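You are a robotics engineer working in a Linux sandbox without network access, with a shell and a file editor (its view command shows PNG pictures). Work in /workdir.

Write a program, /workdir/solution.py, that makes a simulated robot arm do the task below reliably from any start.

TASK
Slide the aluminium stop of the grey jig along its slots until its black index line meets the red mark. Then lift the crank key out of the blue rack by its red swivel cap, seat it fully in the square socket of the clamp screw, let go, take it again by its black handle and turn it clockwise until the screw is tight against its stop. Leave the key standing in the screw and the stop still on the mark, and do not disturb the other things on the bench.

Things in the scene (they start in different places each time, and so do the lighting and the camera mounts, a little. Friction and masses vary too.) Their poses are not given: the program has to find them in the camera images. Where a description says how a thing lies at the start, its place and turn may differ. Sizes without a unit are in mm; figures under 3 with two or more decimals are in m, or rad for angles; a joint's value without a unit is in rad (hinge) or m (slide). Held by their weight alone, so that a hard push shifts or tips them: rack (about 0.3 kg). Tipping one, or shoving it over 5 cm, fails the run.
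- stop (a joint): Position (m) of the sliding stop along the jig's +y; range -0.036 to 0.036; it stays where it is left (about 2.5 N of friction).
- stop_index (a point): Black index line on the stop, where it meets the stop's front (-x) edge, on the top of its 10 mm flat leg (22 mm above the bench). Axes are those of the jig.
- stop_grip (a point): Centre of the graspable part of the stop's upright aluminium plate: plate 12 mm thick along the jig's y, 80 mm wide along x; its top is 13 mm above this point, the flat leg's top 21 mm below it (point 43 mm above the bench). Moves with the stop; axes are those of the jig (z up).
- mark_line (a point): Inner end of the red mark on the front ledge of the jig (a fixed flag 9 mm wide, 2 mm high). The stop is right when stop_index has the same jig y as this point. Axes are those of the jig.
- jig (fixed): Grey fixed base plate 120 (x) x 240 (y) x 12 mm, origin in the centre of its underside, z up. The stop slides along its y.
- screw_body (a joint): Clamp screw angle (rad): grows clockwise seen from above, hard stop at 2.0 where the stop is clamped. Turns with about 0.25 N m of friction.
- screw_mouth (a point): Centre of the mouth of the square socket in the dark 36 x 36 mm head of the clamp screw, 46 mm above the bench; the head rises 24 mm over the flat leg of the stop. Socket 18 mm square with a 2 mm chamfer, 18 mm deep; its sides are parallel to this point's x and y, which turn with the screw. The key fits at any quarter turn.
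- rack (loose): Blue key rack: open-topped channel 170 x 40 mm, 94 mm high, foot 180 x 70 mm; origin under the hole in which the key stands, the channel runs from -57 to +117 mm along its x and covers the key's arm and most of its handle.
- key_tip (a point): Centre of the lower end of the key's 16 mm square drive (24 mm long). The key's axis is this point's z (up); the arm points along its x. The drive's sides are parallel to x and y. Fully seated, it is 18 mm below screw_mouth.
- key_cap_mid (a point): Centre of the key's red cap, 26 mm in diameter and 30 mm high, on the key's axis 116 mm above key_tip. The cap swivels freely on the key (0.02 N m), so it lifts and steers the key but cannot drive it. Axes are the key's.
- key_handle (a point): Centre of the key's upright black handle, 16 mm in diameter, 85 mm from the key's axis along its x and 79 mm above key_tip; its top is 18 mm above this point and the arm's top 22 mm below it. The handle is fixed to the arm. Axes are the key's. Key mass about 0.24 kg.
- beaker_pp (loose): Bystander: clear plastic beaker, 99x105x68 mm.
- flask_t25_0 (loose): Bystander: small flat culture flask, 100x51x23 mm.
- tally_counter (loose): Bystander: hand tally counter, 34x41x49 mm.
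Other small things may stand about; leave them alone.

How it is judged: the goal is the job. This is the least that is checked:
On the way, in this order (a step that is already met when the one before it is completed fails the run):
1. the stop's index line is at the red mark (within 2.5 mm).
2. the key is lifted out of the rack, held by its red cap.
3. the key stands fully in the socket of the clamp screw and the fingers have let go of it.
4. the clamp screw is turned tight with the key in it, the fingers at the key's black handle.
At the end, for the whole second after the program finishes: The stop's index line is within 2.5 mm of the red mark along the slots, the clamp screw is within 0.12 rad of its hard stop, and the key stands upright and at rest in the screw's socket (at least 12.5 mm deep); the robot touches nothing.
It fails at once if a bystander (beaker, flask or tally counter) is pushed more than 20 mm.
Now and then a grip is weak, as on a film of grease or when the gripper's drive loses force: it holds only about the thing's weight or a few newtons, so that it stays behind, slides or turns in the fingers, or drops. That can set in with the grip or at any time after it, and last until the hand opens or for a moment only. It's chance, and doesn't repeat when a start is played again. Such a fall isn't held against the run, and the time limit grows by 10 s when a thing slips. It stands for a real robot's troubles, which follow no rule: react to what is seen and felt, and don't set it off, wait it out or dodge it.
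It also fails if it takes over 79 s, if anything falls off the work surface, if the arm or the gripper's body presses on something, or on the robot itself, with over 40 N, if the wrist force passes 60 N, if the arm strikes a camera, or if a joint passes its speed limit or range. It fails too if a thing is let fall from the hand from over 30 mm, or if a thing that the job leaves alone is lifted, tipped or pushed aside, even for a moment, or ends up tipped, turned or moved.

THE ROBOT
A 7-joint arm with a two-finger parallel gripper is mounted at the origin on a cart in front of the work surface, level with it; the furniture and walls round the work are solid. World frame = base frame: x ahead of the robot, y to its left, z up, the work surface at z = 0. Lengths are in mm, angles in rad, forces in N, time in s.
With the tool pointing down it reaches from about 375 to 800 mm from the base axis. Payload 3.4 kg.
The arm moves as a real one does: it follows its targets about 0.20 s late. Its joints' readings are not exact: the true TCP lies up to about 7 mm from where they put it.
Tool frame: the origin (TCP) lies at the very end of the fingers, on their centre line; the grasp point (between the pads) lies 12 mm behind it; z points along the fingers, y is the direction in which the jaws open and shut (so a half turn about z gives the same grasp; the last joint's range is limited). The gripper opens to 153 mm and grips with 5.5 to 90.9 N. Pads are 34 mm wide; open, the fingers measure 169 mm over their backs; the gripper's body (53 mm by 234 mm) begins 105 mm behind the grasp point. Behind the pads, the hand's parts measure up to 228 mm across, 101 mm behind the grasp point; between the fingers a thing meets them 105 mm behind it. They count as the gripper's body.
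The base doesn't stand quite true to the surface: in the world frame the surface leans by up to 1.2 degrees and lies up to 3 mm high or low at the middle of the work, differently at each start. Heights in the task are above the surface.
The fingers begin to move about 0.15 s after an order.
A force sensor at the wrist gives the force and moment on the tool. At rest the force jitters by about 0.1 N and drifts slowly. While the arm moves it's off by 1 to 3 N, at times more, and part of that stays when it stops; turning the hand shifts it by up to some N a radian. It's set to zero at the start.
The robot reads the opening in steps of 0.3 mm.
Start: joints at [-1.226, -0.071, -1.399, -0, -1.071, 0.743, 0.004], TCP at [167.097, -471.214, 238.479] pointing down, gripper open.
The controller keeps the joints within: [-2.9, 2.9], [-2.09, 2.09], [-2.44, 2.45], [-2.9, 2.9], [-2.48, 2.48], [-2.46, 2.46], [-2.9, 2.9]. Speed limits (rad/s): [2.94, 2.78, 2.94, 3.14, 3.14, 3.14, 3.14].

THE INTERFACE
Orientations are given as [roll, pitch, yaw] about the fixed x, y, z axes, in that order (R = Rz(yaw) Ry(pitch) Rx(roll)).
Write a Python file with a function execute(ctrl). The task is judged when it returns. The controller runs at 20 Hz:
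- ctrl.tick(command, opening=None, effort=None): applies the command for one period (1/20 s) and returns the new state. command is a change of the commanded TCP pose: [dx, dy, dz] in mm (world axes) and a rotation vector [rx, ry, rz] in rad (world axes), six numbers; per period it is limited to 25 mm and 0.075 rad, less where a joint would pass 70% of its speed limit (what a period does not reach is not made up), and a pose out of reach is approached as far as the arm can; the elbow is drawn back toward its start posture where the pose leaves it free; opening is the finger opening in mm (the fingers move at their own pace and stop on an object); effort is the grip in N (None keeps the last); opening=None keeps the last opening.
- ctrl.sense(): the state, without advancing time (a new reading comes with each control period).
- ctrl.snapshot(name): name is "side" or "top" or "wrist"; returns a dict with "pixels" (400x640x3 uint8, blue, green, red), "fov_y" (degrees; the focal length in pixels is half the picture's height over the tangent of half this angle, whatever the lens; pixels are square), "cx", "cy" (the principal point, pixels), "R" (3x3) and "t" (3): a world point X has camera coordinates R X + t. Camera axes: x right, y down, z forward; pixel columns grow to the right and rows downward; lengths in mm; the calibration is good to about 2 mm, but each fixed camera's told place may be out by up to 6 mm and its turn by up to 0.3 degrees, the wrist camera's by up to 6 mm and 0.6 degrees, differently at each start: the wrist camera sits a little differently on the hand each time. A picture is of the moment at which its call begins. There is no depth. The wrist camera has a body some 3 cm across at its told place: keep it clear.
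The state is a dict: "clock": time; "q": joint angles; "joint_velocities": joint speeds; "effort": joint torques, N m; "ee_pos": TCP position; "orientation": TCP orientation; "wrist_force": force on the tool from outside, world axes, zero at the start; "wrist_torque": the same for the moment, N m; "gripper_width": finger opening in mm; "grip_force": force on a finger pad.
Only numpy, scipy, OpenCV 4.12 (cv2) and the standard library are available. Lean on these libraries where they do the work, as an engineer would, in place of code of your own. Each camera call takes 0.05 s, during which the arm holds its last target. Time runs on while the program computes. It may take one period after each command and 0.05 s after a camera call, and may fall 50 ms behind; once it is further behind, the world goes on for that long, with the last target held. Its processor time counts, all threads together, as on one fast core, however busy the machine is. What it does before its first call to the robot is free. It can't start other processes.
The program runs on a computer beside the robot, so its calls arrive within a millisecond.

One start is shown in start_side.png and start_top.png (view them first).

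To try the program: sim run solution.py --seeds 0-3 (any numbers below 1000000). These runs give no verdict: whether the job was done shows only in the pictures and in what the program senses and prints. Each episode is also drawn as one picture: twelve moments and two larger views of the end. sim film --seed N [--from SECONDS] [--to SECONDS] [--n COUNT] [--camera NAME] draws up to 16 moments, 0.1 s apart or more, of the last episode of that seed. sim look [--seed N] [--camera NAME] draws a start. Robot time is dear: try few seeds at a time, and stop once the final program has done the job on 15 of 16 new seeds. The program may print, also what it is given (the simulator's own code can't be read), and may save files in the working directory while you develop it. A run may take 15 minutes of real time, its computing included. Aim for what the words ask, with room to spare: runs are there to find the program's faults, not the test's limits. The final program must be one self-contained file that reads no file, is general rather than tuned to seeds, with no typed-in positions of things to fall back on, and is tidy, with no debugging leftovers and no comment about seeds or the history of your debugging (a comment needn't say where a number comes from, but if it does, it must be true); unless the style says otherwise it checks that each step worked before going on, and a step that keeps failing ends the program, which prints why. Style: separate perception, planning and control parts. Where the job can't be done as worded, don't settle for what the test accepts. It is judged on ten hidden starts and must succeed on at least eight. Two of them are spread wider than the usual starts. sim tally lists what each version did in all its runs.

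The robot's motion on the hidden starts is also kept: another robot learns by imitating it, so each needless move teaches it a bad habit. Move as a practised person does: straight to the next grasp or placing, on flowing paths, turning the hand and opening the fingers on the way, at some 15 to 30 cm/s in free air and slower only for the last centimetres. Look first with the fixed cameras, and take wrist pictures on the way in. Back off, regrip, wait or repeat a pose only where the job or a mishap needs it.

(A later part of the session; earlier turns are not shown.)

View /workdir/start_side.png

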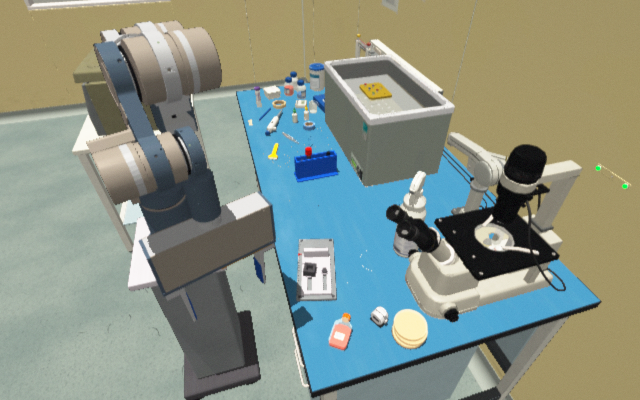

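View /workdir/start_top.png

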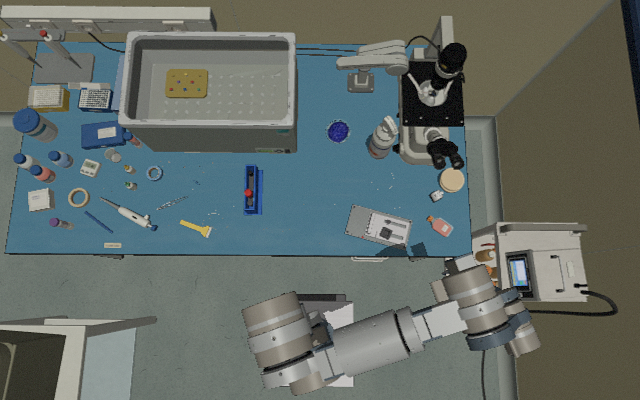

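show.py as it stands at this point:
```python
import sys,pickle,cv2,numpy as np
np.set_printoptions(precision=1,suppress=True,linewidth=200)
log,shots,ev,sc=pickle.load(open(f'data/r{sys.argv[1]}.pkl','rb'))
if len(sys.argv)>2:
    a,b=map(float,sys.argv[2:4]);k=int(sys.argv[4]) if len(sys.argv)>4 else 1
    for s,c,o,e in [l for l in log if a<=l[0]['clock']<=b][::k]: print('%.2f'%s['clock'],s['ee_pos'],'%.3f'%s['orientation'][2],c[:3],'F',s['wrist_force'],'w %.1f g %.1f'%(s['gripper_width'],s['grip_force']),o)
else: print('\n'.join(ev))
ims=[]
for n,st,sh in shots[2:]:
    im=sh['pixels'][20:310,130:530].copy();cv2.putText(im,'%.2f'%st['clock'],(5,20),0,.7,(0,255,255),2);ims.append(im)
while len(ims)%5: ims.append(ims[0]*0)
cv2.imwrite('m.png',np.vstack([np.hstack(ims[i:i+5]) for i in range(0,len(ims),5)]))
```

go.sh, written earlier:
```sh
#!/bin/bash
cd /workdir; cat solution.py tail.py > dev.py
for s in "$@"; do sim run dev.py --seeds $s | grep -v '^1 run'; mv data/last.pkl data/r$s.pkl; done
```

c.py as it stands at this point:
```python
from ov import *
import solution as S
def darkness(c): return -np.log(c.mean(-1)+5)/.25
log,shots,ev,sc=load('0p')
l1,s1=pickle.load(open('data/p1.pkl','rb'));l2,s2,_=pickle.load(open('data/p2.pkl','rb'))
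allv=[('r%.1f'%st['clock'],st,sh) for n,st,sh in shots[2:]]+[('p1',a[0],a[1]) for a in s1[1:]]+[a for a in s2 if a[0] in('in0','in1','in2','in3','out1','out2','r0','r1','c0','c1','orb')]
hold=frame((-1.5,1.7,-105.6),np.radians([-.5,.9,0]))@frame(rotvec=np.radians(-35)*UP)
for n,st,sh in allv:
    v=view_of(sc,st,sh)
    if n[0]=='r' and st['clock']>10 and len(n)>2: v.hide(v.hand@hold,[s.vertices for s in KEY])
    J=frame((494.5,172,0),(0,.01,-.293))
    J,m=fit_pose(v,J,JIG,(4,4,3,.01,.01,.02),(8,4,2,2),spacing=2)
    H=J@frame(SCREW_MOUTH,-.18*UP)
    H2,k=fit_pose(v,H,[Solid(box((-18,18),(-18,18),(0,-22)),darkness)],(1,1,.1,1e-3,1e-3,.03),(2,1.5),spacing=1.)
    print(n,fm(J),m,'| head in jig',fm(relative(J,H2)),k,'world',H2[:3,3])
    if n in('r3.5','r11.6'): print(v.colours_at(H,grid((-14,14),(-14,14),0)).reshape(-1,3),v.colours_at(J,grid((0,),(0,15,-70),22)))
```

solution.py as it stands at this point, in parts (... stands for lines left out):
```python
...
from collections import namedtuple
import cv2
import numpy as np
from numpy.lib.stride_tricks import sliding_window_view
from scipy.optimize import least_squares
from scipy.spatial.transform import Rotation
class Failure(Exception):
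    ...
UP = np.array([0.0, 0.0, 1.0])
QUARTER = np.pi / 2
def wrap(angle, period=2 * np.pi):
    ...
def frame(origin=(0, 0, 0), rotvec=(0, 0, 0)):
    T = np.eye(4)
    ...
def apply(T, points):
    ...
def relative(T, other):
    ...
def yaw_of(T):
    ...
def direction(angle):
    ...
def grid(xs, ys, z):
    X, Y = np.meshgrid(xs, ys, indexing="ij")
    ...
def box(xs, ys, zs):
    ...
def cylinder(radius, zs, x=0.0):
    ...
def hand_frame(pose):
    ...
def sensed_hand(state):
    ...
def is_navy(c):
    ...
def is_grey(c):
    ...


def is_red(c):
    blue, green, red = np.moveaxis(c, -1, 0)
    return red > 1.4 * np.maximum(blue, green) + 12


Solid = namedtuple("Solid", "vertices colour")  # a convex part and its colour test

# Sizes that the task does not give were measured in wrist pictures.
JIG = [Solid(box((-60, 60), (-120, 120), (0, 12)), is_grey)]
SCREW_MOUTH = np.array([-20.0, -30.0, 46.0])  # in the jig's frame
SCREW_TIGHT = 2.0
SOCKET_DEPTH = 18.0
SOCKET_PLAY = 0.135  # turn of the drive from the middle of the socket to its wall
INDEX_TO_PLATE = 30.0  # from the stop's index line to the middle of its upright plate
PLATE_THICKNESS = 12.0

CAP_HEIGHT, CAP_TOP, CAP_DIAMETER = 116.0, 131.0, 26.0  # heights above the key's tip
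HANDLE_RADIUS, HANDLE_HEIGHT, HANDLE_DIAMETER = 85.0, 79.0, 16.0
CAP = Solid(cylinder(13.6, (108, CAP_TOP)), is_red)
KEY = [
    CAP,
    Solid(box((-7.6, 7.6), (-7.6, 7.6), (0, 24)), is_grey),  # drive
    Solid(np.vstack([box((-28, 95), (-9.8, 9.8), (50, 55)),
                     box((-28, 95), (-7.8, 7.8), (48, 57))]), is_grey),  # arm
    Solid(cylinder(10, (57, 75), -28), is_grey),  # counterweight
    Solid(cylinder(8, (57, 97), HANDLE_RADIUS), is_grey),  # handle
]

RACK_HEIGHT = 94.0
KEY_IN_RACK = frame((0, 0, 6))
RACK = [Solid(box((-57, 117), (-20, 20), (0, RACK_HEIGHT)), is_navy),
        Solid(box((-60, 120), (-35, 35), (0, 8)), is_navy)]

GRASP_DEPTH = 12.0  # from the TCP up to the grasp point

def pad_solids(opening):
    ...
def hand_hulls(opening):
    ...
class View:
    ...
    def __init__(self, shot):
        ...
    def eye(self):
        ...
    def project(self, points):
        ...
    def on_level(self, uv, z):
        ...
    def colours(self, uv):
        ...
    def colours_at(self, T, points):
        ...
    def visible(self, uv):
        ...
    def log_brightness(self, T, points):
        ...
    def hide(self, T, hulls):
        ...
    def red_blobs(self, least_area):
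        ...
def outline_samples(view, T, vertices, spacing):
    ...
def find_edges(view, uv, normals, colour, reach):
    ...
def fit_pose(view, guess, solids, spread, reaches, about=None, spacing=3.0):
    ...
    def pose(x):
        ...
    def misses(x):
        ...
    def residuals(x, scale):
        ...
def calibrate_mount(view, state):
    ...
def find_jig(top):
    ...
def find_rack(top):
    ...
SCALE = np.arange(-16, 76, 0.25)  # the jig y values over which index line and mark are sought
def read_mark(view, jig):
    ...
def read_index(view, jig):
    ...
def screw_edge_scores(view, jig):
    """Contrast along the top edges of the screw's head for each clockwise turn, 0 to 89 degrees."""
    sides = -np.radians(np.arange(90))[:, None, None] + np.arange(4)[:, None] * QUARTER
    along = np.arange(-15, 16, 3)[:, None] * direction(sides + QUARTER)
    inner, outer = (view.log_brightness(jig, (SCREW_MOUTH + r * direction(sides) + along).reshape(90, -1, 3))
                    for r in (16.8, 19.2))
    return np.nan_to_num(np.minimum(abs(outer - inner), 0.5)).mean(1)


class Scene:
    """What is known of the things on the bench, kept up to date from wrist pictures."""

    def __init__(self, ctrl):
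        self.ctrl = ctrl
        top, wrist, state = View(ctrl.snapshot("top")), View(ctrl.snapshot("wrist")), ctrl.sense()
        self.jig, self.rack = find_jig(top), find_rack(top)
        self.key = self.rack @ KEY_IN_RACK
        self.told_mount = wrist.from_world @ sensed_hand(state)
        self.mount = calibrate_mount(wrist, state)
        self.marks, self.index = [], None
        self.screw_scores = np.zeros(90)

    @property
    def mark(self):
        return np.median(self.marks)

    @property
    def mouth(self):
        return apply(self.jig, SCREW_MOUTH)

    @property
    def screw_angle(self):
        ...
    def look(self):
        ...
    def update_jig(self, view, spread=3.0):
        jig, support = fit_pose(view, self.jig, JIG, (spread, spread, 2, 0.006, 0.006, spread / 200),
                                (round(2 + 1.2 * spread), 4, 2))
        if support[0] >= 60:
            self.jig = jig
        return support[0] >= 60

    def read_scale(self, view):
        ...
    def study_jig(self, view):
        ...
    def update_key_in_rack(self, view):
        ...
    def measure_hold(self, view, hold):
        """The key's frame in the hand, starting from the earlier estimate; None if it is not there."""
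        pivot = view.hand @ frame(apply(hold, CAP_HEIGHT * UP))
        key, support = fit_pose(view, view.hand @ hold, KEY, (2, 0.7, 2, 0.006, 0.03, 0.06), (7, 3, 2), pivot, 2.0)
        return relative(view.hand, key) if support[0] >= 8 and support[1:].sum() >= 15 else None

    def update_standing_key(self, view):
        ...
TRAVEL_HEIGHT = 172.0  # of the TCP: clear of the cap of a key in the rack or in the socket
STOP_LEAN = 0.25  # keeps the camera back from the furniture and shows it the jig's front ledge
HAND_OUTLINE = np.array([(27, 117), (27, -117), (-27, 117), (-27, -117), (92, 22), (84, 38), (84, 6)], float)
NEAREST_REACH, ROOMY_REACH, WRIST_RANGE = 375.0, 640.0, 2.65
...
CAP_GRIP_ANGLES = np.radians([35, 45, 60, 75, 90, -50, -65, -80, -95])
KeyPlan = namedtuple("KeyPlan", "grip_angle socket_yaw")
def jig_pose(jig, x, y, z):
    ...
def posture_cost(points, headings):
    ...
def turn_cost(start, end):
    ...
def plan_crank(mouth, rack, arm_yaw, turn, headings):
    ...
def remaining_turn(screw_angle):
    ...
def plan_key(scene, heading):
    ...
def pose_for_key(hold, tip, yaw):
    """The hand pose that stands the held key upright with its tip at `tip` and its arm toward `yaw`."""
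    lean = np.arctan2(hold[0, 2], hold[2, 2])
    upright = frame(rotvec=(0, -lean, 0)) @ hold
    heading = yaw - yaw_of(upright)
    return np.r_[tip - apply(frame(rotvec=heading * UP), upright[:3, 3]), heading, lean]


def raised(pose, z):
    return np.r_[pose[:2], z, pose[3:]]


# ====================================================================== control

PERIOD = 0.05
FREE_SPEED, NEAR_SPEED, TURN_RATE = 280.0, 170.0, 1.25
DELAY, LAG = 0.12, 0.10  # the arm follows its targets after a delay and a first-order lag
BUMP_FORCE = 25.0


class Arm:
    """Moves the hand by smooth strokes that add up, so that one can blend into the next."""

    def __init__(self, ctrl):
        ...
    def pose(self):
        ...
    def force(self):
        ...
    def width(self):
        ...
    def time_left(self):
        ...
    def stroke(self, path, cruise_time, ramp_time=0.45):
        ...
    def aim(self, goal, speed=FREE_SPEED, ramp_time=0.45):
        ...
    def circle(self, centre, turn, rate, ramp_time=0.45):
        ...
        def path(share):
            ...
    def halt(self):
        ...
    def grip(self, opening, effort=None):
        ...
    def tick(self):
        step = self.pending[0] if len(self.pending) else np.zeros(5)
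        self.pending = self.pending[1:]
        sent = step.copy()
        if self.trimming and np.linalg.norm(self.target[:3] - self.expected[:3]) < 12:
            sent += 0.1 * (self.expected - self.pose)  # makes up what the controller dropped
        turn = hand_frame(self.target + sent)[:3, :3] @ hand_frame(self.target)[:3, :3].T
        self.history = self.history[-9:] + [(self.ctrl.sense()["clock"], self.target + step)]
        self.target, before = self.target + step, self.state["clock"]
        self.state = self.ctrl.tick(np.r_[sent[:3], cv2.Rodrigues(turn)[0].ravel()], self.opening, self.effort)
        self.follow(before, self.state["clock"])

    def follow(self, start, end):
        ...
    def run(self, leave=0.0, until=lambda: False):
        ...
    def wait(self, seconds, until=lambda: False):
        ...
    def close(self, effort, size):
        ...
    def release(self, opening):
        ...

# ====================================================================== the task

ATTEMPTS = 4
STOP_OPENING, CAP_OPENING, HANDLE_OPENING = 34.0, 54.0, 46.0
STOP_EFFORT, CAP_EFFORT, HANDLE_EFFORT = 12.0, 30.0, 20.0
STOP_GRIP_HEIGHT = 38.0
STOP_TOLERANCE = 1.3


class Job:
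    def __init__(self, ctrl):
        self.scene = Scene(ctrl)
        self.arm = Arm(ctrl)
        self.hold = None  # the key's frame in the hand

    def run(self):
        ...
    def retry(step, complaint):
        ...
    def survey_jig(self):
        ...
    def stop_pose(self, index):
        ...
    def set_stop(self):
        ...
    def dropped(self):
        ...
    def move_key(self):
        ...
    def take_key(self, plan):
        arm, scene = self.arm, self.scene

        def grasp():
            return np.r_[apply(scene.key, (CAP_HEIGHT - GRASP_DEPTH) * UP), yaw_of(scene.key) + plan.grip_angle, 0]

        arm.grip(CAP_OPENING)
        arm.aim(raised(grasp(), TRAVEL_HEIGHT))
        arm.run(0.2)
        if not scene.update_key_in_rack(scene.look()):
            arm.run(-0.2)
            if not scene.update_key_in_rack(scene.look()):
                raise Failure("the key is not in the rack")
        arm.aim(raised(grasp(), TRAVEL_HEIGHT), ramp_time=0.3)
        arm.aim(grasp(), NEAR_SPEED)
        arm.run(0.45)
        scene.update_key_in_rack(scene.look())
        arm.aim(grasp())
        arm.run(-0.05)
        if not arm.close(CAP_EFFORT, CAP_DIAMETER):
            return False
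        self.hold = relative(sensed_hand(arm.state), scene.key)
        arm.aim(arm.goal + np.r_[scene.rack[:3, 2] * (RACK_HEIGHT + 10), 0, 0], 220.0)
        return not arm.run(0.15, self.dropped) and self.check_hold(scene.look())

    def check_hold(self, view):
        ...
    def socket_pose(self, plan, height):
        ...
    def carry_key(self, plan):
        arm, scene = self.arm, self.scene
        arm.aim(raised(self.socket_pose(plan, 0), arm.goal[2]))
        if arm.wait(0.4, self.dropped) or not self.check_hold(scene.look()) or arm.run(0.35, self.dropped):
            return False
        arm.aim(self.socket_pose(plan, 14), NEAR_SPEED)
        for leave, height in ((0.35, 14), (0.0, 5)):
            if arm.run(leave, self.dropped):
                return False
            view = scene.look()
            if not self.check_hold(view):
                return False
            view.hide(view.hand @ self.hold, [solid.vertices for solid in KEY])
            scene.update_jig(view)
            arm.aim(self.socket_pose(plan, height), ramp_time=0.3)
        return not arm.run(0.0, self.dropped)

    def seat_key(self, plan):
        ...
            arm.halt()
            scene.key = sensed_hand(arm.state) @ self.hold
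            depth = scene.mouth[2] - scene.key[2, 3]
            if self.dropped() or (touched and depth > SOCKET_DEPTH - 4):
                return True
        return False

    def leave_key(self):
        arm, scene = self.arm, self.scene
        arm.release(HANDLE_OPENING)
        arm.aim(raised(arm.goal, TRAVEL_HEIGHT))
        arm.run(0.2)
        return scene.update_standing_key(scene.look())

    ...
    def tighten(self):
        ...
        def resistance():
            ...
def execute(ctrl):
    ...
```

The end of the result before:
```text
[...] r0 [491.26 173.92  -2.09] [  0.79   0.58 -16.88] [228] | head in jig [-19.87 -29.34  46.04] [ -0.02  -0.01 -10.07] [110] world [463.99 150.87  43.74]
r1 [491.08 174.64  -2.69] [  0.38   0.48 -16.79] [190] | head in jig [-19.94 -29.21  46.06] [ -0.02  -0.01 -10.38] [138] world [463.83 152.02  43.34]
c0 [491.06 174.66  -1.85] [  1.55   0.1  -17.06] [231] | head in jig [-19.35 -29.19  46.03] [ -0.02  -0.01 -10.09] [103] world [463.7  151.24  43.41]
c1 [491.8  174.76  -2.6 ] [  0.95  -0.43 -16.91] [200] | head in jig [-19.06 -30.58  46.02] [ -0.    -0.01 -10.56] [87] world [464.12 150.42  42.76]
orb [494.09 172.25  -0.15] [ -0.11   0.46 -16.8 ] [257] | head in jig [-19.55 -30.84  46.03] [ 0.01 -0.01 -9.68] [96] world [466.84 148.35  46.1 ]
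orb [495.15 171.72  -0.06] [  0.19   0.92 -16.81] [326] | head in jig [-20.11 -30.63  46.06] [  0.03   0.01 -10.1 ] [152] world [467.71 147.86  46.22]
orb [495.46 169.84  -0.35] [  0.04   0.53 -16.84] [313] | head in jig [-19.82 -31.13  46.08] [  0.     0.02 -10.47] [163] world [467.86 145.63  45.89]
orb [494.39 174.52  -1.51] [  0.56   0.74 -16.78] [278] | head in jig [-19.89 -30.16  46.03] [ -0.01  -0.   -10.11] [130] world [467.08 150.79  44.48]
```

```bash
cd /workdir; cat >> c.py <<'E'
print('-----')
Vs=[];Js=[];names=[]
for n,st,sh in allv:
    v=view_of(sc,st,sh)
    if n[0]=='r' and st['clock']>10 and len(n)>2: v.hide(v.hand@hold,[s.vertices for s in KEY])
    Vs.append(v);Js.append(fit_pose(v,frame((494.5,172,0),(0,.01,-.293)),JIG,(4,4,3,.01,.01,.02),(8,4,2,2),spacing=2)[0]);names.append(n)
def model(p): return [(box((-60-p[0],60+p[0]),(-120-p[0],120+p[0]),(p[1],12)),is_grey),(apply(frame((p[2],p[3],0),-.178*UP),box((-p[4],p[4]),(-p[4],p[4]),(p[5],p[6]))),darkness)]
p=np.array([0,0,-20,-30,18,28,46.,0,0,0]);NP=len(p)
for it in range(2):
    obs=[]
    for i,v in enumerate(Vs):
        for j,(V,col) in enumerate(model(p)):
            pts,nn=outline_samples(v,Js[i],V,2 if j==0 else 1);uv,ok=find_edges(v,v.project(apply(Js[i],pts)),nn,col,2)
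            w=np.linalg.lstsq(np.c_[V,np.ones(8)].T,np.c_[pts,np.ones(len(pts))].T,rcond=None)[0].T
            obs.append((i,j,w[ok],uv[ok],nn[ok]))
    def res(x,split=False):
        m=model(x);o=[]
        for i,j,w,uv,nn in obs:
            y=x[NP+6*i:NP+6*i+6];v=Vs[i];q=v.project(apply(Js[i]@frame(y[:3],y[3:]/100),w@m[j][0]))
            q=(q-v.principal)*(1+x[7]/100)+v.principal+x[8:10]
            o.append(((q-uv)*nn).sum(1))
        return o if split else np.concatenate(o+[x[NP:]*.05,x[7:10]*.3])
    r=least_squares(res,np.r_[p,np.zeros(6*len(Vs))],loss='cauchy',f_scale=.4,max_nfev=12);p=r.x[:NP]
    for i in range(len(Vs)): y=r.x[NP+6*i:NP+6*i+6];Js[i]=Js[i]@frame(y[:3],y[3:]/100)
    print(p,np.median(abs(r.fun)))
for n,J in zip(names,Js): print(n,fm(J),apply(J,(p[2],p[3],46)))
E
python3 c.py | sed -n '/-----/,$p'
```

```text
-----
[ -0.65   2.42 -19.6  -30.04  18.05  25.56  47.45   0.51   0.69   1.07] 0.12081103959812155
[ -0.62   1.82 -19.66 -30.12  18.04  25.3   47.28   0.02   1.07   1.09] 0.11827638969584461
r2.7 [496.56 172.67   1.25] [  0.58  -0.03 -16.77] [468.88 149.07  46.94]
r3.1 [496.78 171.93   2.18] [  0.49  -0.23 -16.78] [468.97 148.44  47.84]
r3.5 [497.   171.8    2.44] [  0.23  -0.02 -16.84] [469.38 148.5   48.31]
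r4.0 [496.67 171.91   2.7 ] [  0.25   0.21 -16.8 ] [469.25 148.51  48.64]
r6.8 [496.87 171.91   2.92] [  0.33   0.29 -16.73] [469.51 148.4   48.85]
r8.2 [492.07 176.03   0.65] [  1.03   0.68 -16.91] [464.77 151.99  46.34]
r8.6 [491.2  176.74  -0.5 ] [  0.41   1.02 -16.77] [464.37 153.02  45.63]
r10.3 [490.98 176.94  -0.98] [  0.32   1.03 -16.78] [464.17 153.29  45.2 ]
r10.7 [491.23 176.72  -0.38] [  0.71   1.02 -16.87] [464.28 152.82  45.59]
r11.6 [494.6  174.04   2.04] [  0.14   1.05 -16.74] [467.87 150.51  48.32]
r12.0 [494.93 173.67   1.92] [  0.28   0.91 -16.73] [468.06 150.06  48.08]
r12.7 [494.97 173.58   1.99] [  0.32   0.89 -16.74] [468.07 149.94  48.12]
r12.8 [494.97 173.59   1.96] [  0.31   0.93 -16.75] [468.1  149.96  48.1 ]
r55.5 [495.01 173.55   2.03] [  0.35   0.79 -16.74] [468.04 149.92  48.11]
p1 [493.23 178.5   -1.08] [  1.31   0.67 -16.97] [465.83 154.29  44.45]
p1 [495.84 173.18   1.89] [  0.15   0.38 -16.55] [468.67 149.7   47.93]
p1 [495.88 172.74   2.15] [  0.34   0.24 -16.67] [468.52 149.21  48.06]
p1 [496.22 172.47   2.22] [  0.3    0.54 -16.75] [469.05 148.94  48.25]
p1 [492.65 171.32   1.95] [  0.23   0.77 -16.64] [465.72 147.74  48.09]
p1 [492.91 171.47   1.83] [  0.26   0.69 -16.69] [465.89 147.91  47.92]
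in0 [496.47 172.22   1.9 ] [  0.47   0.15 -16.84] [468.94 148.69  47.71]
in1 [496.89 171.89   2.62] [  0.29  -0.06 -16.78] [469.26 148.52  48.45]
in2 [496.86 171.73   2.44] [  0.26  -0.08 -16.77] [469.22 148.38  48.28]
in3 [496.79 171.85   2.68] [  0.25   0.05 -16.81] [469.24 148.5   48.57]
out1 [496.96 171.88   2.93] [  0.35   0.2  -16.73] [469.54 148.38  48.81]
out2 [496.85 172.09   2.9 ] [  0.33   0.28 -16.76] [469.48 148.6   48.82]
r0 [491.58 175.27   1.05] [  0.77   1.32 -16.86] [464.85 151.26  47.08]
r1 [491.09 175.55   0.53] [  0.55   1.15 -16.84] [464.3  151.74  46.63]
c0 [491.43 175.93   0.65] [  0.88   1.37 -16.9 ] [464.7  151.83  46.64]
c1 [494.02 175.3   -0.16] [  1.24   0.7  -16.88] [466.7  151.07  45.41]
orb [495.89 173.17   2.12] [  0.23   0.85 -16.79] [468.97 149.63  48.28]
orb [496.16 172.64   1.61] [  0.44   0.07 -16.76] [468.59 149.12  47.4 ]
orb [496.8  171.84   1.91] [  0.28   0.08 -16.78] [469.28 148.44  47.78]
orb [495.56 174.7    0.4 ] [  0.64   0.28 -16.78] [468.1  150.98  46.16]
```

```bash
cd /workdir; python3 - <<'E'
s=open('solution.py').read()
def rep(a,b):
    global s
    assert s.count(a)==1,(a,s.count(a)); s=s.replace(a,b)
rep('''Solid = namedtuple''','''def darkness(c):
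    """A graded test for dark things: it changes by one where the brightness drops by a fifth."""
    return -4 * np.log(c.mean(-1) + 5)


Solid = namedtuple''')
rep('''JIG = [Solid(box((-60, 60), (-120, 120), (0, 12)), is_grey)]
''','''JIG = [Solid(box((-59.6, 59.6), (-119.6, 119.6), (0.5, 10.8)), is_grey)]  # outline of the bevelled plate
SCREW_HEAD = [Solid(box((-18, 18), (-18, 18), (-22, 0)), darkness)]  # about the socket's mouth
''')
rep('''        self.screw_scores = np.zeros(90)

''','''        self.screw_scores = np.zeros(90)
        self.mouth = apply(self.jig, SCREW_MOUTH)

''')
rep('''    @property
    def mouth(self):
        return apply(self.jig, SCREW_MOUTH)

''','')
rep('''            self.jig = jig
        return support[0] >= 60
''','''            self.jig, self.mouth = jig, apply(jig, SCREW_MOUTH)
        return support[0] >= 60

    def update_socket(self, view):
        """Place the socket by the outline of the screw's head, which is finer than by the plate's."""
        if self.update_jig(view):
            guess = self.jig @ frame(SCREW_MOUTH, -self.screw_angle * UP)
            head, _ = fit_pose(view, guess, SCREW_HEAD, (0.5, 0.5, 0.05, 1e-3, 1e-3, 0.01), (2, 1.5), spacing=1.5)
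            self.mouth = head[:3, 3]
''')
rep('''        return relative(view.hand, key) if support[0] >= 8 and support[1:].sum() >= 15 else None
''','''        if support[0] < 8 or support[1:].sum() < 15:
            return None
        measured = relative(view.hand, key)
        moved = abs(apply(measured, KEY_POINTS) - apply(hold, KEY_POINTS)).max() > 2.5
        return measured if moved or support[1] >= 6 else hold  # it is finest with the drive in sight
''')
rep('''RACK_HEIGHT = 94.0''','''KEY_POINTS = np.array([(0, 0, 0), (0, 0, CAP_HEIGHT), (HANDLE_RADIUS, 0, HANDLE_HEIGHT)])

RACK_HEIGHT = 94.0''')
rep("self.expected[:3]) < 12","self.expected[:3]) < 5")
rep("BUMP_FORCE = 25.0","BUMP_FORCE = 35.0")
rep('''        self.hold = relative(sensed_hand(arm.state), scene.key)
''','''        self.hold = centred(relative(sensed_hand(arm.state), scene.key))
''')
rep('''def raised(''','''def centred(hold):
    """The hold after the closing pads have drawn the cap onto the hand's middle plane."""
    cap = apply(hold, CAP_HEIGHT * UP)
    roll = np.arcsin(hold[1, 2]) * np.cross(hold[:3, 2], (0, -1, 0))
    return frame(cap * (1, 0, 1), roll) @ frame(-cap) @ hold


def raised(''')
a=s.index("        arm.aim(self.socket_pose(plan, 14), NEAR_SPEED)");b=s.index("    def leave_key")
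s=s[:a]+'''        arm.aim(self.socket_pose(plan, HOVER), NEAR_SPEED)
        for leave in (0.35, 0.15):
            if arm.run(leave, self.dropped):
                return False
            view = scene.look()
            if not self.check_hold(view):
                return False
            view.hide(view.hand @ self.hold, [solid.vertices for solid in KEY])
            scene.update_socket(view)
            arm.aim(self.socket_pose(plan, HOVER), ramp_time=0.2)
        return True

    def seat_key(self, plan):
        """Lower the drive into the socket; where it meets the rim, try a little to the side."""
        arm, scene = self.arm, self.scene
        if arm.run(0.1, self.dropped):
            return False
        free = arm.force[2]

        def depth():
            return scene.mouth[2] - (sensed_hand(arm.state) @ self.hold)[2, 3]

        def stopped():
            return arm.force[2] - free > 4 or self.dropped()

        for nudge in NUDGES:
            shift = np.r_[apply(frame(rotvec=plan.socket_yaw * UP), (*nudge, 0)), 0, 0]
            if any(nudge):
                arm.aim(self.socket_pose(plan, 3) + shift, ramp_time=0.2)
                arm.run(-0.1)
            arm.aim(self.socket_pose(plan, 6 - SOCKET_DEPTH) + shift, CREEP_SPEED, 0.1)
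            if not arm.run(0, lambda: stopped() or depth() > 2.5) or not stopped():
                arm.aim(arm.goal - np.r_[5 * UP, 0, 0], ramp_time=0.25)
                arm.aim(arm.goal - np.r_[5 * UP, 0, 0], 5.0, 0.1)
                arm.run(-0.2, stopped)
            arm.halt()
            scene.key = sensed_hand(arm.state) @ self.hold
            print("nudge", nudge, depth(), arm.force)
            if self.dropped() or depth() > SOCKET_DEPTH - 3:
                return True
        return False

'''+s[b:]
rep('''STOP_TOLERANCE = 1.3
''','''STOP_TOLERANCE = 1.3
HOVER = 7.0  # of the key's tip over the socket, where the slow descent begins
NUDGES = sorted(((1.4 * i, 1.4 * j) for i in range(-2, 3) for j in range(-2, 3)), key=np.linalg.norm)[:13]
''')
rep("FREE_SPEED, NEAR_SPEED, TURN_RATE = 280.0, 170.0, 1.25","FREE_SPEED, NEAR_SPEED, CREEP_SPEED, TURN_RATE = 280.0, 170.0, 14.0, 1.25")
open('solution.py','w').write(s)
E
./go.sh 0 1; python3 show.py 0 11.6 30 2
```

```text
seed 0: ran (27.54 s, 0.09 s of it while the program computed)
  peaks (forces smoothed over 0.04 s; joint_speed as a share of its limit): {'wrist_N': 12.83, 'joint_speed': 0.53}
  printed:
    nudge (0.0, 0.0) 20.466888357468996 [-1.21 -0.36  2.9 ]
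    turned 2.138619134499431 expected 1.9601529099105188 a 0.1764275752672128
seed 0 drawn, picture: /workdir/pics/film_23_0.png
seed 1: ran (29.09 s, 0.09 s of it while the program computed)
  peaks (forces smoothed over 0.04 s; joint_speed as a share of its limit): {'wrist_N': 14.68, 'joint_speed': 0.27}
  printed:
    nudge (0.0, 0.0) 3.0204585462715485 [-0.6   0.49  4.88]
    nudge (-1.4, 0.0) 2.5896436786840624 [-0.16  0.26  4.61]
    nudge (0.0, -1.4) 20.295369324794358 [ 0.05 -0.29  4.09]
    turned 2.193048863994009 expected 2.0133709277058642 a 0.12016871344326117
seed 1 drawn, picture: /workdir/pics/film_24_1.png
11.64 [468.3 142.6 198.1] -2.975 [-0.2  0.1 -7.5] F [-0.9 -0.  -0.7] w 25.3 g 29.9 0
11.74 [467.  145.  188.1] -2.989 [-0.4  0.5 -4.9] F [-0.9 -1.8 -2. ] w 25.3 g 29.9 0
11.89 [466.5 145.6 172.2] -2.999 [ 0.  -0.  -1.9] F [-0.6 -1.3 -3.6] w 25.3 g 29.9 0
11.99 [465.5 145.8 165.3] -3.000 [ 0.1 -0.  -0.6] F [-1.3 -0.5 -3.4] w 25.3 g 29.9 0
12.09 [466.4 146.5 162.7] -3.001 [ 0.1  0.1 -0.5] F [-0.8 -0.2 -2.6] w 25.3 g 29.9 0
12.19 [467.5 147.1 161.8] -3.000 [-0.   0.1 -0.7] F [-1.  -0.5 -2.5] w 25.3 g 29.9 0
12.29 [467.8 147.4 160.6] -3.000 [-0.1  0.  -0.8] F [-1.3 -0.  -2.4] w 25.3 g 29.9 0
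12.39 [467.5 147.6 158.9] -3.000 [-0.1 -0.  -0.8] F [-1.6 -0.1 -2.5] w 25.3 g 29.9 0
12.49 [467.2 147.6 157. ] -2.999 [-0.  -0.  -0.7] F [-0.9  0.1 -2.3] w 25.3 g 29.9 0
12.59 [466.9 147.5 155.4] -2.999 [-0.  -0.  -0.7] F [-1.   0.1 -2.4] w 25.3 g 29.9 0
12.69 [466.9 147.5 153.9] -2.999 [ 0.  -0.  -0.7] F [-1.2 -0.5 -2.4] w 25.3 g 29.9 0
12.79 [466.9 147.5 152.6] -2.999 [ 0.  -0.  -0.7] F [-1.   0.1 -2.4] w 25.3 g 29.9 0
12.89 [466.9 147.5 151.3] -2.999 [ 0.  -0.  -0.7] F [-1.2 -0.6 -2.3] w 25.3 g 29.9 0
12.99 [466.9 147.5 149.9] -2.999 [ 0.  -0.  -2.2] F [-1.  -0.9 -2.2] w 25.3 g 29.9 0
13.09 [467.1 147.6 148. ] -2.999 [ 0.   0.  -2.2] F [-0.9 -0.4 -1.9] w 25.3 g 29.9 0
13.19 [467.1 147.6 144.6] -2.999 [ 0.   0.  -0.9] F [-1.  -0.4 -1.8] w 25.3 g 29.9 0
13.29 [466.6 147.4 140.6] -2.999 [ 0.   0.  -0.9] F [-1.  -0.7 -3.1] w 25.3 g 29.9 0
13.39 [466.4 147.4 137.9] -2.999 [ 0.1  0.  -0.5] F [-1.  -0.4 -2.5] w 25.3 g 29.9 0
13.49 [466.7 147.5 136.4] -2.999 [ 0.  -0.  -0.2] F [-1.7 -0.  -2.5] w 25.3 g 29.9 0
13.59 [466.9 147.6 135.5] -2.999 [ 0.  -0.  -0.2] F [-1.1 -0.5 -2.5] w 25.3 g 29.9 0
13.69 [467.1 147.7 134.9] -2.999 [-0.  -0.  -0.3] F [-1.1 -0.6 -2.3] w 25.3 g 29.9 0
13.79 [467.1 147.7 134.4] -2.999 [-0.  -0.  -0.3] F [-1.2 -0.9 -2.3] w 25.3 g 29.9 0
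13.89 [467.3 147.6 133.9] -3.000 [-0.  -0.  -0.3] F [-1.2 -0.4  2.9] w 25.3 g 29.9 0
13.99 [467.7 147.6 133.8] -3.000 [-0.1 -0.  -0.1] F [-1.7 -0.4  4.6] w 25.3 g 29.9 46.0
14.09 [467.7 147.6 133.8] -3.000 [-0.1 -0.  -0.1] F [-1.3 -0.2  0.3] w 30.2 g 0.0 46.0
14.19 [467.6 147.6 133.8] -3.000 [-0.  -0.   1.1] F [-1.4 -0.3  0.2] w 43.5 g 0.0 46.0
14.29 [467.5 147.6 133.8] -3.000 [-0.  -0.   4.8] F [-1.  -0.1 -0.1] w 45.8 g 0.0 46.0
14.39 [465.9 147.1 135.9] -3.000 [0.  0.  7.1] F [-1.1 -0.9 -1.1] w 46.1 g 0.0 46.0
14.54 [466.5 147.3 150.6] -3.000 [ 0.2 -0.1  4.8] F [-1.4 -0.7 -0.4] w 46.1 g 0.0 46.0
14.64 [468.8 148.  161.8] -3.000 [ 2.4 -1.2  1.1] F [-0.9 -0.6  0.1] w 46.1 g 0.0 46.0
14.74 [470.  147.3 168.7] -3.007 [ 6.6 -3.2  0. ] F [-1.4 -0.3  0.3] w 46.1 g 0.0 46.0
14.84 [474.  144.4 171.4] -3.035 [10.  -4.8  0. ] F [-3.   0.7 -0.7] w 46.1 g 0.0 46.0
14.94 [485.4 138.5 171.7] -3.090 [10.  -4.8 -0.2] F [-3.  -0.5 -0.2] w 46.1 g 0.0 46.0
15.04 [502.5 130.2 171.7] 3.117 [ 6.6 -3.2 -1.8] F [-2.6 -0.4 -0. ] w 46.1 g 0.0 46.0
15.14 [520.9 121.5 171. ] 3.041 [ 2.4 -1.2 -5. ] F [-1.8  0.   0.3] w 46.1 g 0.0 46.0
15.24 [535.1 114.9 167.1] 2.985 [ 0.2 -0.1 -7.6] F [0.6 0.1 0. ] w 46.1 g 0.0 46.0
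15.34 [541.3 111.5 158. ] 2.955 [ 0.   0.  -8.3] F [-0.9 -0.9 -0.2] w 46.1 g 0.0 46.0
15.44 [542.6 110.8 144. ] 2.943 [ 0.   0.  -7.6] F [-0.1 -0.3  1. ] w 46.1 g 0.0 46.0
15.54 [541.5 110.7 127.7] 2.939 [ 0.  0. -5.] F [-1.4 -0.9 -0.3] w 46.1 g 0.0 46.0
15.64 [540.8 110.6 113.1] 2.938 [ 0.   0.  -1.8] F [ 0.3 -0.8 -1. ] w 46.1 g 0.0 46.0
15.74 [541.  110.5 103.3] 2.937 [ 0.   0.  -0.2] F [-0.1 -0.1 -0.4] w 46.1 g 0.0 46.0
15.84 [542.1 110.6  99.1] 2.936 [0. 0. 0.] F [-1.1  0.  -0.5] w 46.1 g 0.0 0
15.94 [543.5 110.7  98.4] 2.936 [0. 0. 0.] F [-0.8  0.3 -0.2] w 46.1 g 0.0 0
16.04 [544.2 110.7  98.4] 2.936 [0. 0. 0.] F [-0.8 -0.2  0.1] w 32.3 g 0.0 0
16.14 [544.2 110.6  98. ] 2.936 [0. 0. 0.] F [-0.5 -0.   0.7] w 15.6 g 20.0 0
16.24 [544.2 110.6  97.6] 2.936 [-0.  -0.1  0. ] F [-0.4 -0.3  1.3] w 15.6 g 20.0 0
16.34 [544.  110.5  97.3] 2.935 [-0.2 -0.4  0. ] F [-0.5 -0.4  1.7] w 15.6 g 20.0 0
16.44 [543.8 110.2  97. ] 2.931 [-0.4 -0.7  0. ] F [-0.7 -0.5  1.9] w 15.6 g 20.0 0
16.54 [543.7 109.5  96.6] 2.920 [-0.5 -0.9  0. ] F [ 0.6 -0.4  3.1] w 15.6 g 20.0 0
16.64 [543.  108.1  96.6] 2.903 [-0.5 -0.9  0. ] F [ 0.9 -0.4  3.5] w 15.6 g 20.0 0
16.74 [541.9 106.4  96.8] 2.881 [-0.6 -0.9  0. ] F [ 1.2 -0.5  3.4] w 15.6 g 20.0 0
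16.84 [540.8 104.5  96.9] 2.858 [-0.6 -0.9  0. ] F [ 2.3 -1.1  3.9] w 15.6 g 20.0 0
16.94 [539.7 102.7  97. ] 2.833 [-0.6 -0.9  0. ] F [ 2.3 -2.1  3.7] w 15.6 g 20.0 0
17.04 [538.6 100.9  97.1] 2.808 [-0.6 -0.9  0. ] F [ 2.7 -2.4  5.5] w 15.6 g 20.0 0
17.14 [537.5  99.   97.1] 2.783 [-0.7 -0.9  0. ] F [ 3.3 -2.   5.6] w 15.6 g 20.0 0
17.24 [536.3  97.3  97.1] 2.759 [-0.7 -0.8  0. ] F [ 3.1 -1.6  5. ] w 15.6 g 20.0 0
17.34 [535.1  95.7  97.1] 2.734 [-0.7 -0.8  0. ] F [ 3.5 -1.4  4.6] w 15.6 g 20.0 0
17.44 [533.7  94.   97.1] 2.709 [-0.7 -0.8  0. ] F [ 3.2 -1.6  4.2] w 15.6 g 20.0 0
17.54 [532.3  92.4  97.1] 2.684 [-0.7 -0.8  0. ] F [ 3.5 -0.5  4.2] w 15.6 g 20.0 0
17.64 [530.9  90.7  97.1] 2.659 [-0.8 -0.8  0. ] F [ 3.9 -0.6  4.2] w 15.6 g 20.0 0
17.74 [529.4  89.1  97.1] 2.634 [-0.8 -0.7  0. ] F [ 2.7 -1.1  4.9] w 15.6 g 20.0 0
17.84 [527.9  87.6  97.1] 2.609 [-0.8 -0.7  0. ] F [ 3.7 -0.8  5.1] w 15.6 g 20.0 0
17.94 [526.3  86.1  97. ] 2.584 [-0.8 -0.7  0. ] F [ 3.6 -0.8  5.5] w 15.6 g 20.0 0
18.04 [524.7  84.6  97. ] 2.559 [-0.8 -0.7  0. ] F [ 3.6 -1.2  5.2] w 15.6 g 20.0 0
18.14 [523.   83.2  97. ] 2.534 [-0.8 -0.7  0. ] F [ 2.7 -1.3  4.8] w 15.6 g 20.0 0
18.24 [521.4  81.8  97. ] 2.509 [-0.9 -0.6  0. ] F [ 2.6 -2.1  4.4] w 15.6 g 20.0 0
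18.34 [519.6  80.4  97. ] 2.484 [-0.9 -0.6  0. ] F [ 3.4 -1.7  5.2] w 15.6 g 20.0 0
18.44 [517.9  79.1  97. ] 2.459 [-0.9 -0.6  0. ] F [ 3.  -1.2  5.4] w 15.6 g 20.0 0
18.54 [516.1  77.9  97. ] 2.434 [-0.9 -0.6  0. ] F [ 3.2 -1.2  5.4] w 15.6 g 20.0 0
18.64 [514.3  76.6  96.9] 2.409 [-0.9 -0.6  0. ] F [ 3.2 -0.9  4.8] w 15.6 g 20.0 0
18.74 [512.4  75.5  96.9] 2.384 [-0.9 -0.5  0. ] F [ 3.3 -1.7  5.3] w 15.6 g 20.0 0
18.84 [510.6  74.3  96.9] 2.359 [-0.9 -0.5  0. ] F [ 3.2 -1.   4.7] w 15.6 g 20.0 0
18.94 [508.7  73.2  96.9] 2.334 [-1.  -0.5  0. ] F [ 3.9 -1.3  4.7] w 15.6 g 20.0 0
19.04 [506.7  72.2  96.9] 2.309 [-1.  -0.5  0. ] F [ 3.4 -2.   5. ] w 15.6 g 20.0 0
19.14 [504.8  71.2  96.8] 2.284 [-1.  -0.4  0. ] F [ 3.2 -1.9  4.9] w 15.6 g 20.0 0
19.24 [502.8  70.3  96.8] 2.259 [-1.  -0.4  0. ] F [ 2.8 -1.6  5.1] w 15.6 g 20.0 0
19.34 [500.8  69.4  96.8] 2.234 [-1.  -0.4  0. ] F [ 3.2 -2.1  3.8] w 15.6 g 20.0 0
19.44 [498.8  68.6  96.8] 2.209 [-1.  -0.4  0. ] F [ 3.4 -1.6  4.6] w 15.6 g 20.0 0
19.54 [496.7  67.8  96.8] 2.184 [-1.  -0.3  0. ] F [ 3.7 -2.   5.1] w 15.6 g 20.0 0
19.64 [494.7  67.1  96.8] 2.159 [-1.  -0.3  0. ] F [ 3.4 -1.4  5. ] w 15.6 g 20.0 0
19.74 [492.6  66.5  96.8] 2.134 [-1.  -0.3  0. ] F [ 3.  -2.   4.9] w 15.6 g 20.0 0
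19.84 [490.6  65.9  96.8] 2.109 [-1.  -0.3  0. ] F [ 2.9 -2.5  4.2] w 15.6 g 20.0 0
19.94 [488.5  65.3  96.8] 2.084 [-1.  -0.2  0. ] F [ 3.1 -2.4  4.8] w 15.6 g 20.0 0
20.04 [486.4  64.8  96.8] 2.059 [-1.1 -0.2  0. ] F [ 3.  -2.3  4.8] w 15.6 g 20.0 0
20.14 [484.3  64.3  96.8] 2.034 [-1.1 -0.2  0. ] F [ 3.6 -2.9  4.7] w 15.6 g 20.0 0
20.24 [482.2  63.9  96.8] 2.009 [-1.1 -0.2  0. ] F [ 2.9 -2.7  4.5] w 15.6 g 20.0 0
20.34 [480.   63.6  96.8] 1.984 [-1.1 -0.1  0. ] F [ 3.3 -2.9  4.7] w 15.6 g 20.0 0
20.44 [477.9  63.3  96.8] 1.959 [-1.1 -0.1  0. ] F [ 3.4 -2.2  5.1] w 15.6 g 20.0 0
20.54 [475.8  63.1  96.7] 1.934 [-1.1 -0.1  0. ] F [ 3.3 -2.3  4.9] w 15.6 g 20.0 0
20.64 [473.6  62.8  96.7] 1.909 [-1.1 -0.   0. ] F [ 3.4 -2.4  3.7] w 15.6 g 20.0 0
20.74 [471.5  62.7  96.7] 1.884 [-1.1 -0.   0. ] F [ 2.3 -1.3  3.2] w 15.6 g 20.0 0
20.84 [469.3  62.5  96.6] 1.859 [-1.1  0.   0. ] F [ 2.9 -0.7  3.3] w 15.6 g 20.0 0
20.94 [467.1  62.5  96.6] 1.834 [-1.1  0.   0. ] F [ 2.4 -1.7  3.2] w 15.6 g 20.0 0
21.04 [465.   62.6  96.7] 1.809 [-1.1  0.1  0. ] F [ 2.4 -1.9  3.6] w 15.6 g 20.0 0
21.14 [462.9  62.8  96.8] 1.784 [-1.1  0.1  0. ] F [ 3.  -1.6  4. ] w 15.6 g 20.0 0
21.24 [460.8  62.9  96.8] 1.759 [-1.1  0.1  0. ] F [ 3.4 -2.3  4.1] w 15.6 g 20.0 0
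21.34 [458.6  63.1  96.8] 1.734 [-1.1  0.1  0. ] F [ 2.9 -2.1  4.1] w 15.6 g 20.0 0
21.44 [456.5  63.3  96.8] 1.710 [-1.1  0.2  0. ] F [ 2.3 -1.5  3.6] w 15.6 g 20.0 0
21.54 [454.4  63.6  96.7] 1.685 [-1.1  0.2  0. ] F [ 2.3 -1.5  3.6] w 15.6 g 20.0 0
21.64 [452.3  63.9  96.7] 1.660 [-1.1  0.2  0. ] F [ 2.9 -0.7  2.9] w 15.6 g 20.0 0
21.74 [450.2  64.3  96.7] 1.635 [-1.   0.2  0. ] F [ 3.  -0.8  3. ] w 15.6 g 20.0 0
21.84 [448.1  64.7  96.7] 1.610 [-1.   0.3  0. ] F [ 3.4 -0.8  3.2] w 15.6 g 20.0 0
21.94 [446.   65.2  96.7] 1.585 [-1.   0.3  0. ] F [ 3.2 -0.2  3.2] w 15.6 g 20.0 0
22.04 [443.9  65.7  96.7] 1.560 [-1.   0.3  0. ] F [ 2.8 -0.5  2.7] w 15.6 g 20.0 0
22.14 [441.9  66.3  96.7] 1.535 [-1.   0.3  0. ] F [ 3.4 -0.2  1.8] w 15.6 g 20.0 0
22.24 [439.9  67.   96.7] 1.510 [-1.   0.4  0. ] F [ 2.5 -0.1  2.2] w 15.6 g 20.0 0
22.34 [437.8  67.7  96.7] 1.485 [-1.   0.4  0. ] F [3.2 0.4 1.3] w 15.6 g 20.0 0
22.44 [435.8  68.4  96.7] 1.460 [-1.   0.4  0. ] F [3.  0.6 1.2] w 15.6 g 20.0 0
22.54 [433.9  69.2  96.7] 1.435 [-1.   0.4  0. ] F [3.3 0.7 0.7] w 15.6 g 20.0 0
22.64 [431.9  70.   96.7] 1.410 [-1.   0.5  0. ] F [2.8 0.3 0.8] w 15.6 g 20.0 0
22.74 [430.   70.9  96.7] 1.385 [-1.   0.5  0. ] F [3.5 1.  1. ] w 15.6 g 20.0 0
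22.84 [428.1  71.9  96.7] 1.360 [-0.9  0.5  0. ] F [4.3 1.5 0.1] w 15.6 g 20.0 0
22.94 [426.2  72.8  96.8] 1.335 [-0.9  0.5  0. ] F [3.6 1.7 0.3] w 15.6 g 20.0 0
23.04 [424.3  73.9  96.8] 1.310 [-0.9  0.6  0. ] F [ 3.7  0.9 -0.1] w 15.6 g 20.0 0
23.14 [422.5  74.9  96.8] 1.285 [-0.9  0.6  0. ] F [ 4.3  1.9 -0.5] w 15.6 g 20.0 0
23.24 [420.7  76.   96.8] 1.260 [-0.9  0.6  0. ] F [ 4.1  1.7 -0.5] w 15.6 g 20.0 0
23.34 [418.9  77.2  96.8] 1.235 [-0.9  0.6  0. ] F [ 5.   2.1 -0.9] w 15.6 g 20.0 0
23.44 [417.1  78.4  96.8] 1.210 [-0.9  0.7  0. ] F [ 4.7  2.4 -1.1] w 15.6 g 20.0 0
23.54 [415.4  79.7  96.8] 1.185 [-0.8  0.7  0. ] F [ 5.6  2.3 -1.5] w 15.6 g 20.0 0
23.64 [413.7  81.   96.8] 1.160 [-0.8  0.7  0. ] F [ 4.7  2.1 -1.7] w 15.6 g 20.0 0
23.74 [412.1  82.3  96.8] 1.135 [-0.8  0.7  0. ] F [ 5.3  2.2 -1.5] w 15.6 g 20.0 0
23.84 [410.5  83.7  96.8] 1.110 [-0.8  0.7  0. ] F [ 5.9  1.9 -1.4] w 15.6 g 20.0 0
23.94 [408.9  85.1  96.8] 1.085 [-0.8  0.8  0. ] F [ 6.2  1.8 -1.6] w 15.6 g 20.0 0
24.04 [407.3  86.5  96.8] 1.060 [-0.7  0.8  0. ] F [ 5.1  2.1 -2. ] w 15.6 g 20.0 0
24.14 [405.8  88.   96.8] 1.035 [-0.7  0.8  0. ] F [ 5.7  1.8 -1.3] w 15.6 g 20.0 0
24.24 [404.4  89.5  96.8] 1.010 [-0.7  0.8 -0. ] F [ 6.6  1.5 -1.4] w 15.6 g 20.0 0
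24.34 [402.9  91.1  96.8] 0.985 [-0.7  0.8  0. ] F [ 5.7  0.9 -1. ] w 15.6 g 20.0 0
24.44 [401.5  92.7  96.8] 0.960 [-0.7  0.8  0. ] F [ 4.9  0.7 -1.5] w 15.6 g 20.0 0
24.54 [400.2  94.3  96.8] 0.935 [-0.6  0.9  0. ] F [ 5.5  1.2 -1.2] w 15.6 g 20.0 0
24.64 [399.   95.8  96.8] 0.910 [-0.6  0.9  0. ] F [ 6.1  0.2 -1.3] w 15.6 g 20.0 0
24.74 [398.1  97.1  96.9] 0.886 [-0.6  0.9  0. ] F [ 6.1 -2.  -1.2] w 15.6 g 20.1 0
24.84 [397.3  98.5  97. ] 0.860 [-0.6  0.9 -0. ] F [ 8.7 -3.5 -1. ] w 15.6 g 20.1 0
24.94 [396.6  99.8  97.2] 0.835 [-0.6  0.9  0. ] F [ 9.2 -4.9 -0.7] w 15.6 g 20.1 0
25.04 [395.9 101.2  97.3] 0.810 [-0.5  0.9  0. ] F [10.1 -7.2 -0.8] w 15.6 g 20.1 0
25.14 [395.1 102.6  97.4] 0.785 [ 4.3 -5.9  0.3] F [10.4 -9.3  0.9] w 15.6 g 20.2 46.0
25.24 [395.  102.7  97.4] 0.783 [0. 0. 0.] F [10.8 -5.9 -1.1] w 15.6 g 20.1 46.0
25.34 [394.2 102.   97.1] 0.789 [0.  0.  0.2] F [ 2.  -0.7 -0.3] w 29.4 g 0.8 46.0
25.44 [393.  101.5  96.7] 0.793 [0.  0.  2.7] F [ 0.9 -0.5 -0.2] w 43.5 g 0.1 46.0
25.54 [393.1 101.3  97.9] 0.796 [0.  0.  7.5] F [ 0.9 -0.7 -0.8] w 45.8 g 0.0 46.0
25.64 [392.5 101.1 103.5] 0.797 [ 0.   0.  11.1] F [ 0.1 -0.4 -1.7] w 46.1 g 0.0 46.0
25.74 [392.9 101.2 117.4] 0.797 [0.  0.  9.7] F [-0.6 -0.2 -0.5] w 46.1 g 0.0 46.0
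25.84 [395.2 101.7 137.7] 0.797 [0. 0. 5.] F [ 0.7 -1.1  0.3] w 46.1 g 0.0 46.0
25.94 [397.6 102.3 156.5] 0.797 [0.  0.  1.1] F [ 1.2 -0.7  1.1] w 46.1 g 0.0 46.0
26.04 [398.1 102.4 167.4] 0.797 [0. 0. 0.] F [ 0.4 -1.1  1.2] w 46.1 g 0.0 46.0
26.14 [396.5 102.  170.3] 0.797 [0. 0. 0.] F [ 1.1 -0.9 -0.4] w 46.1 g 0.0 46.0
```

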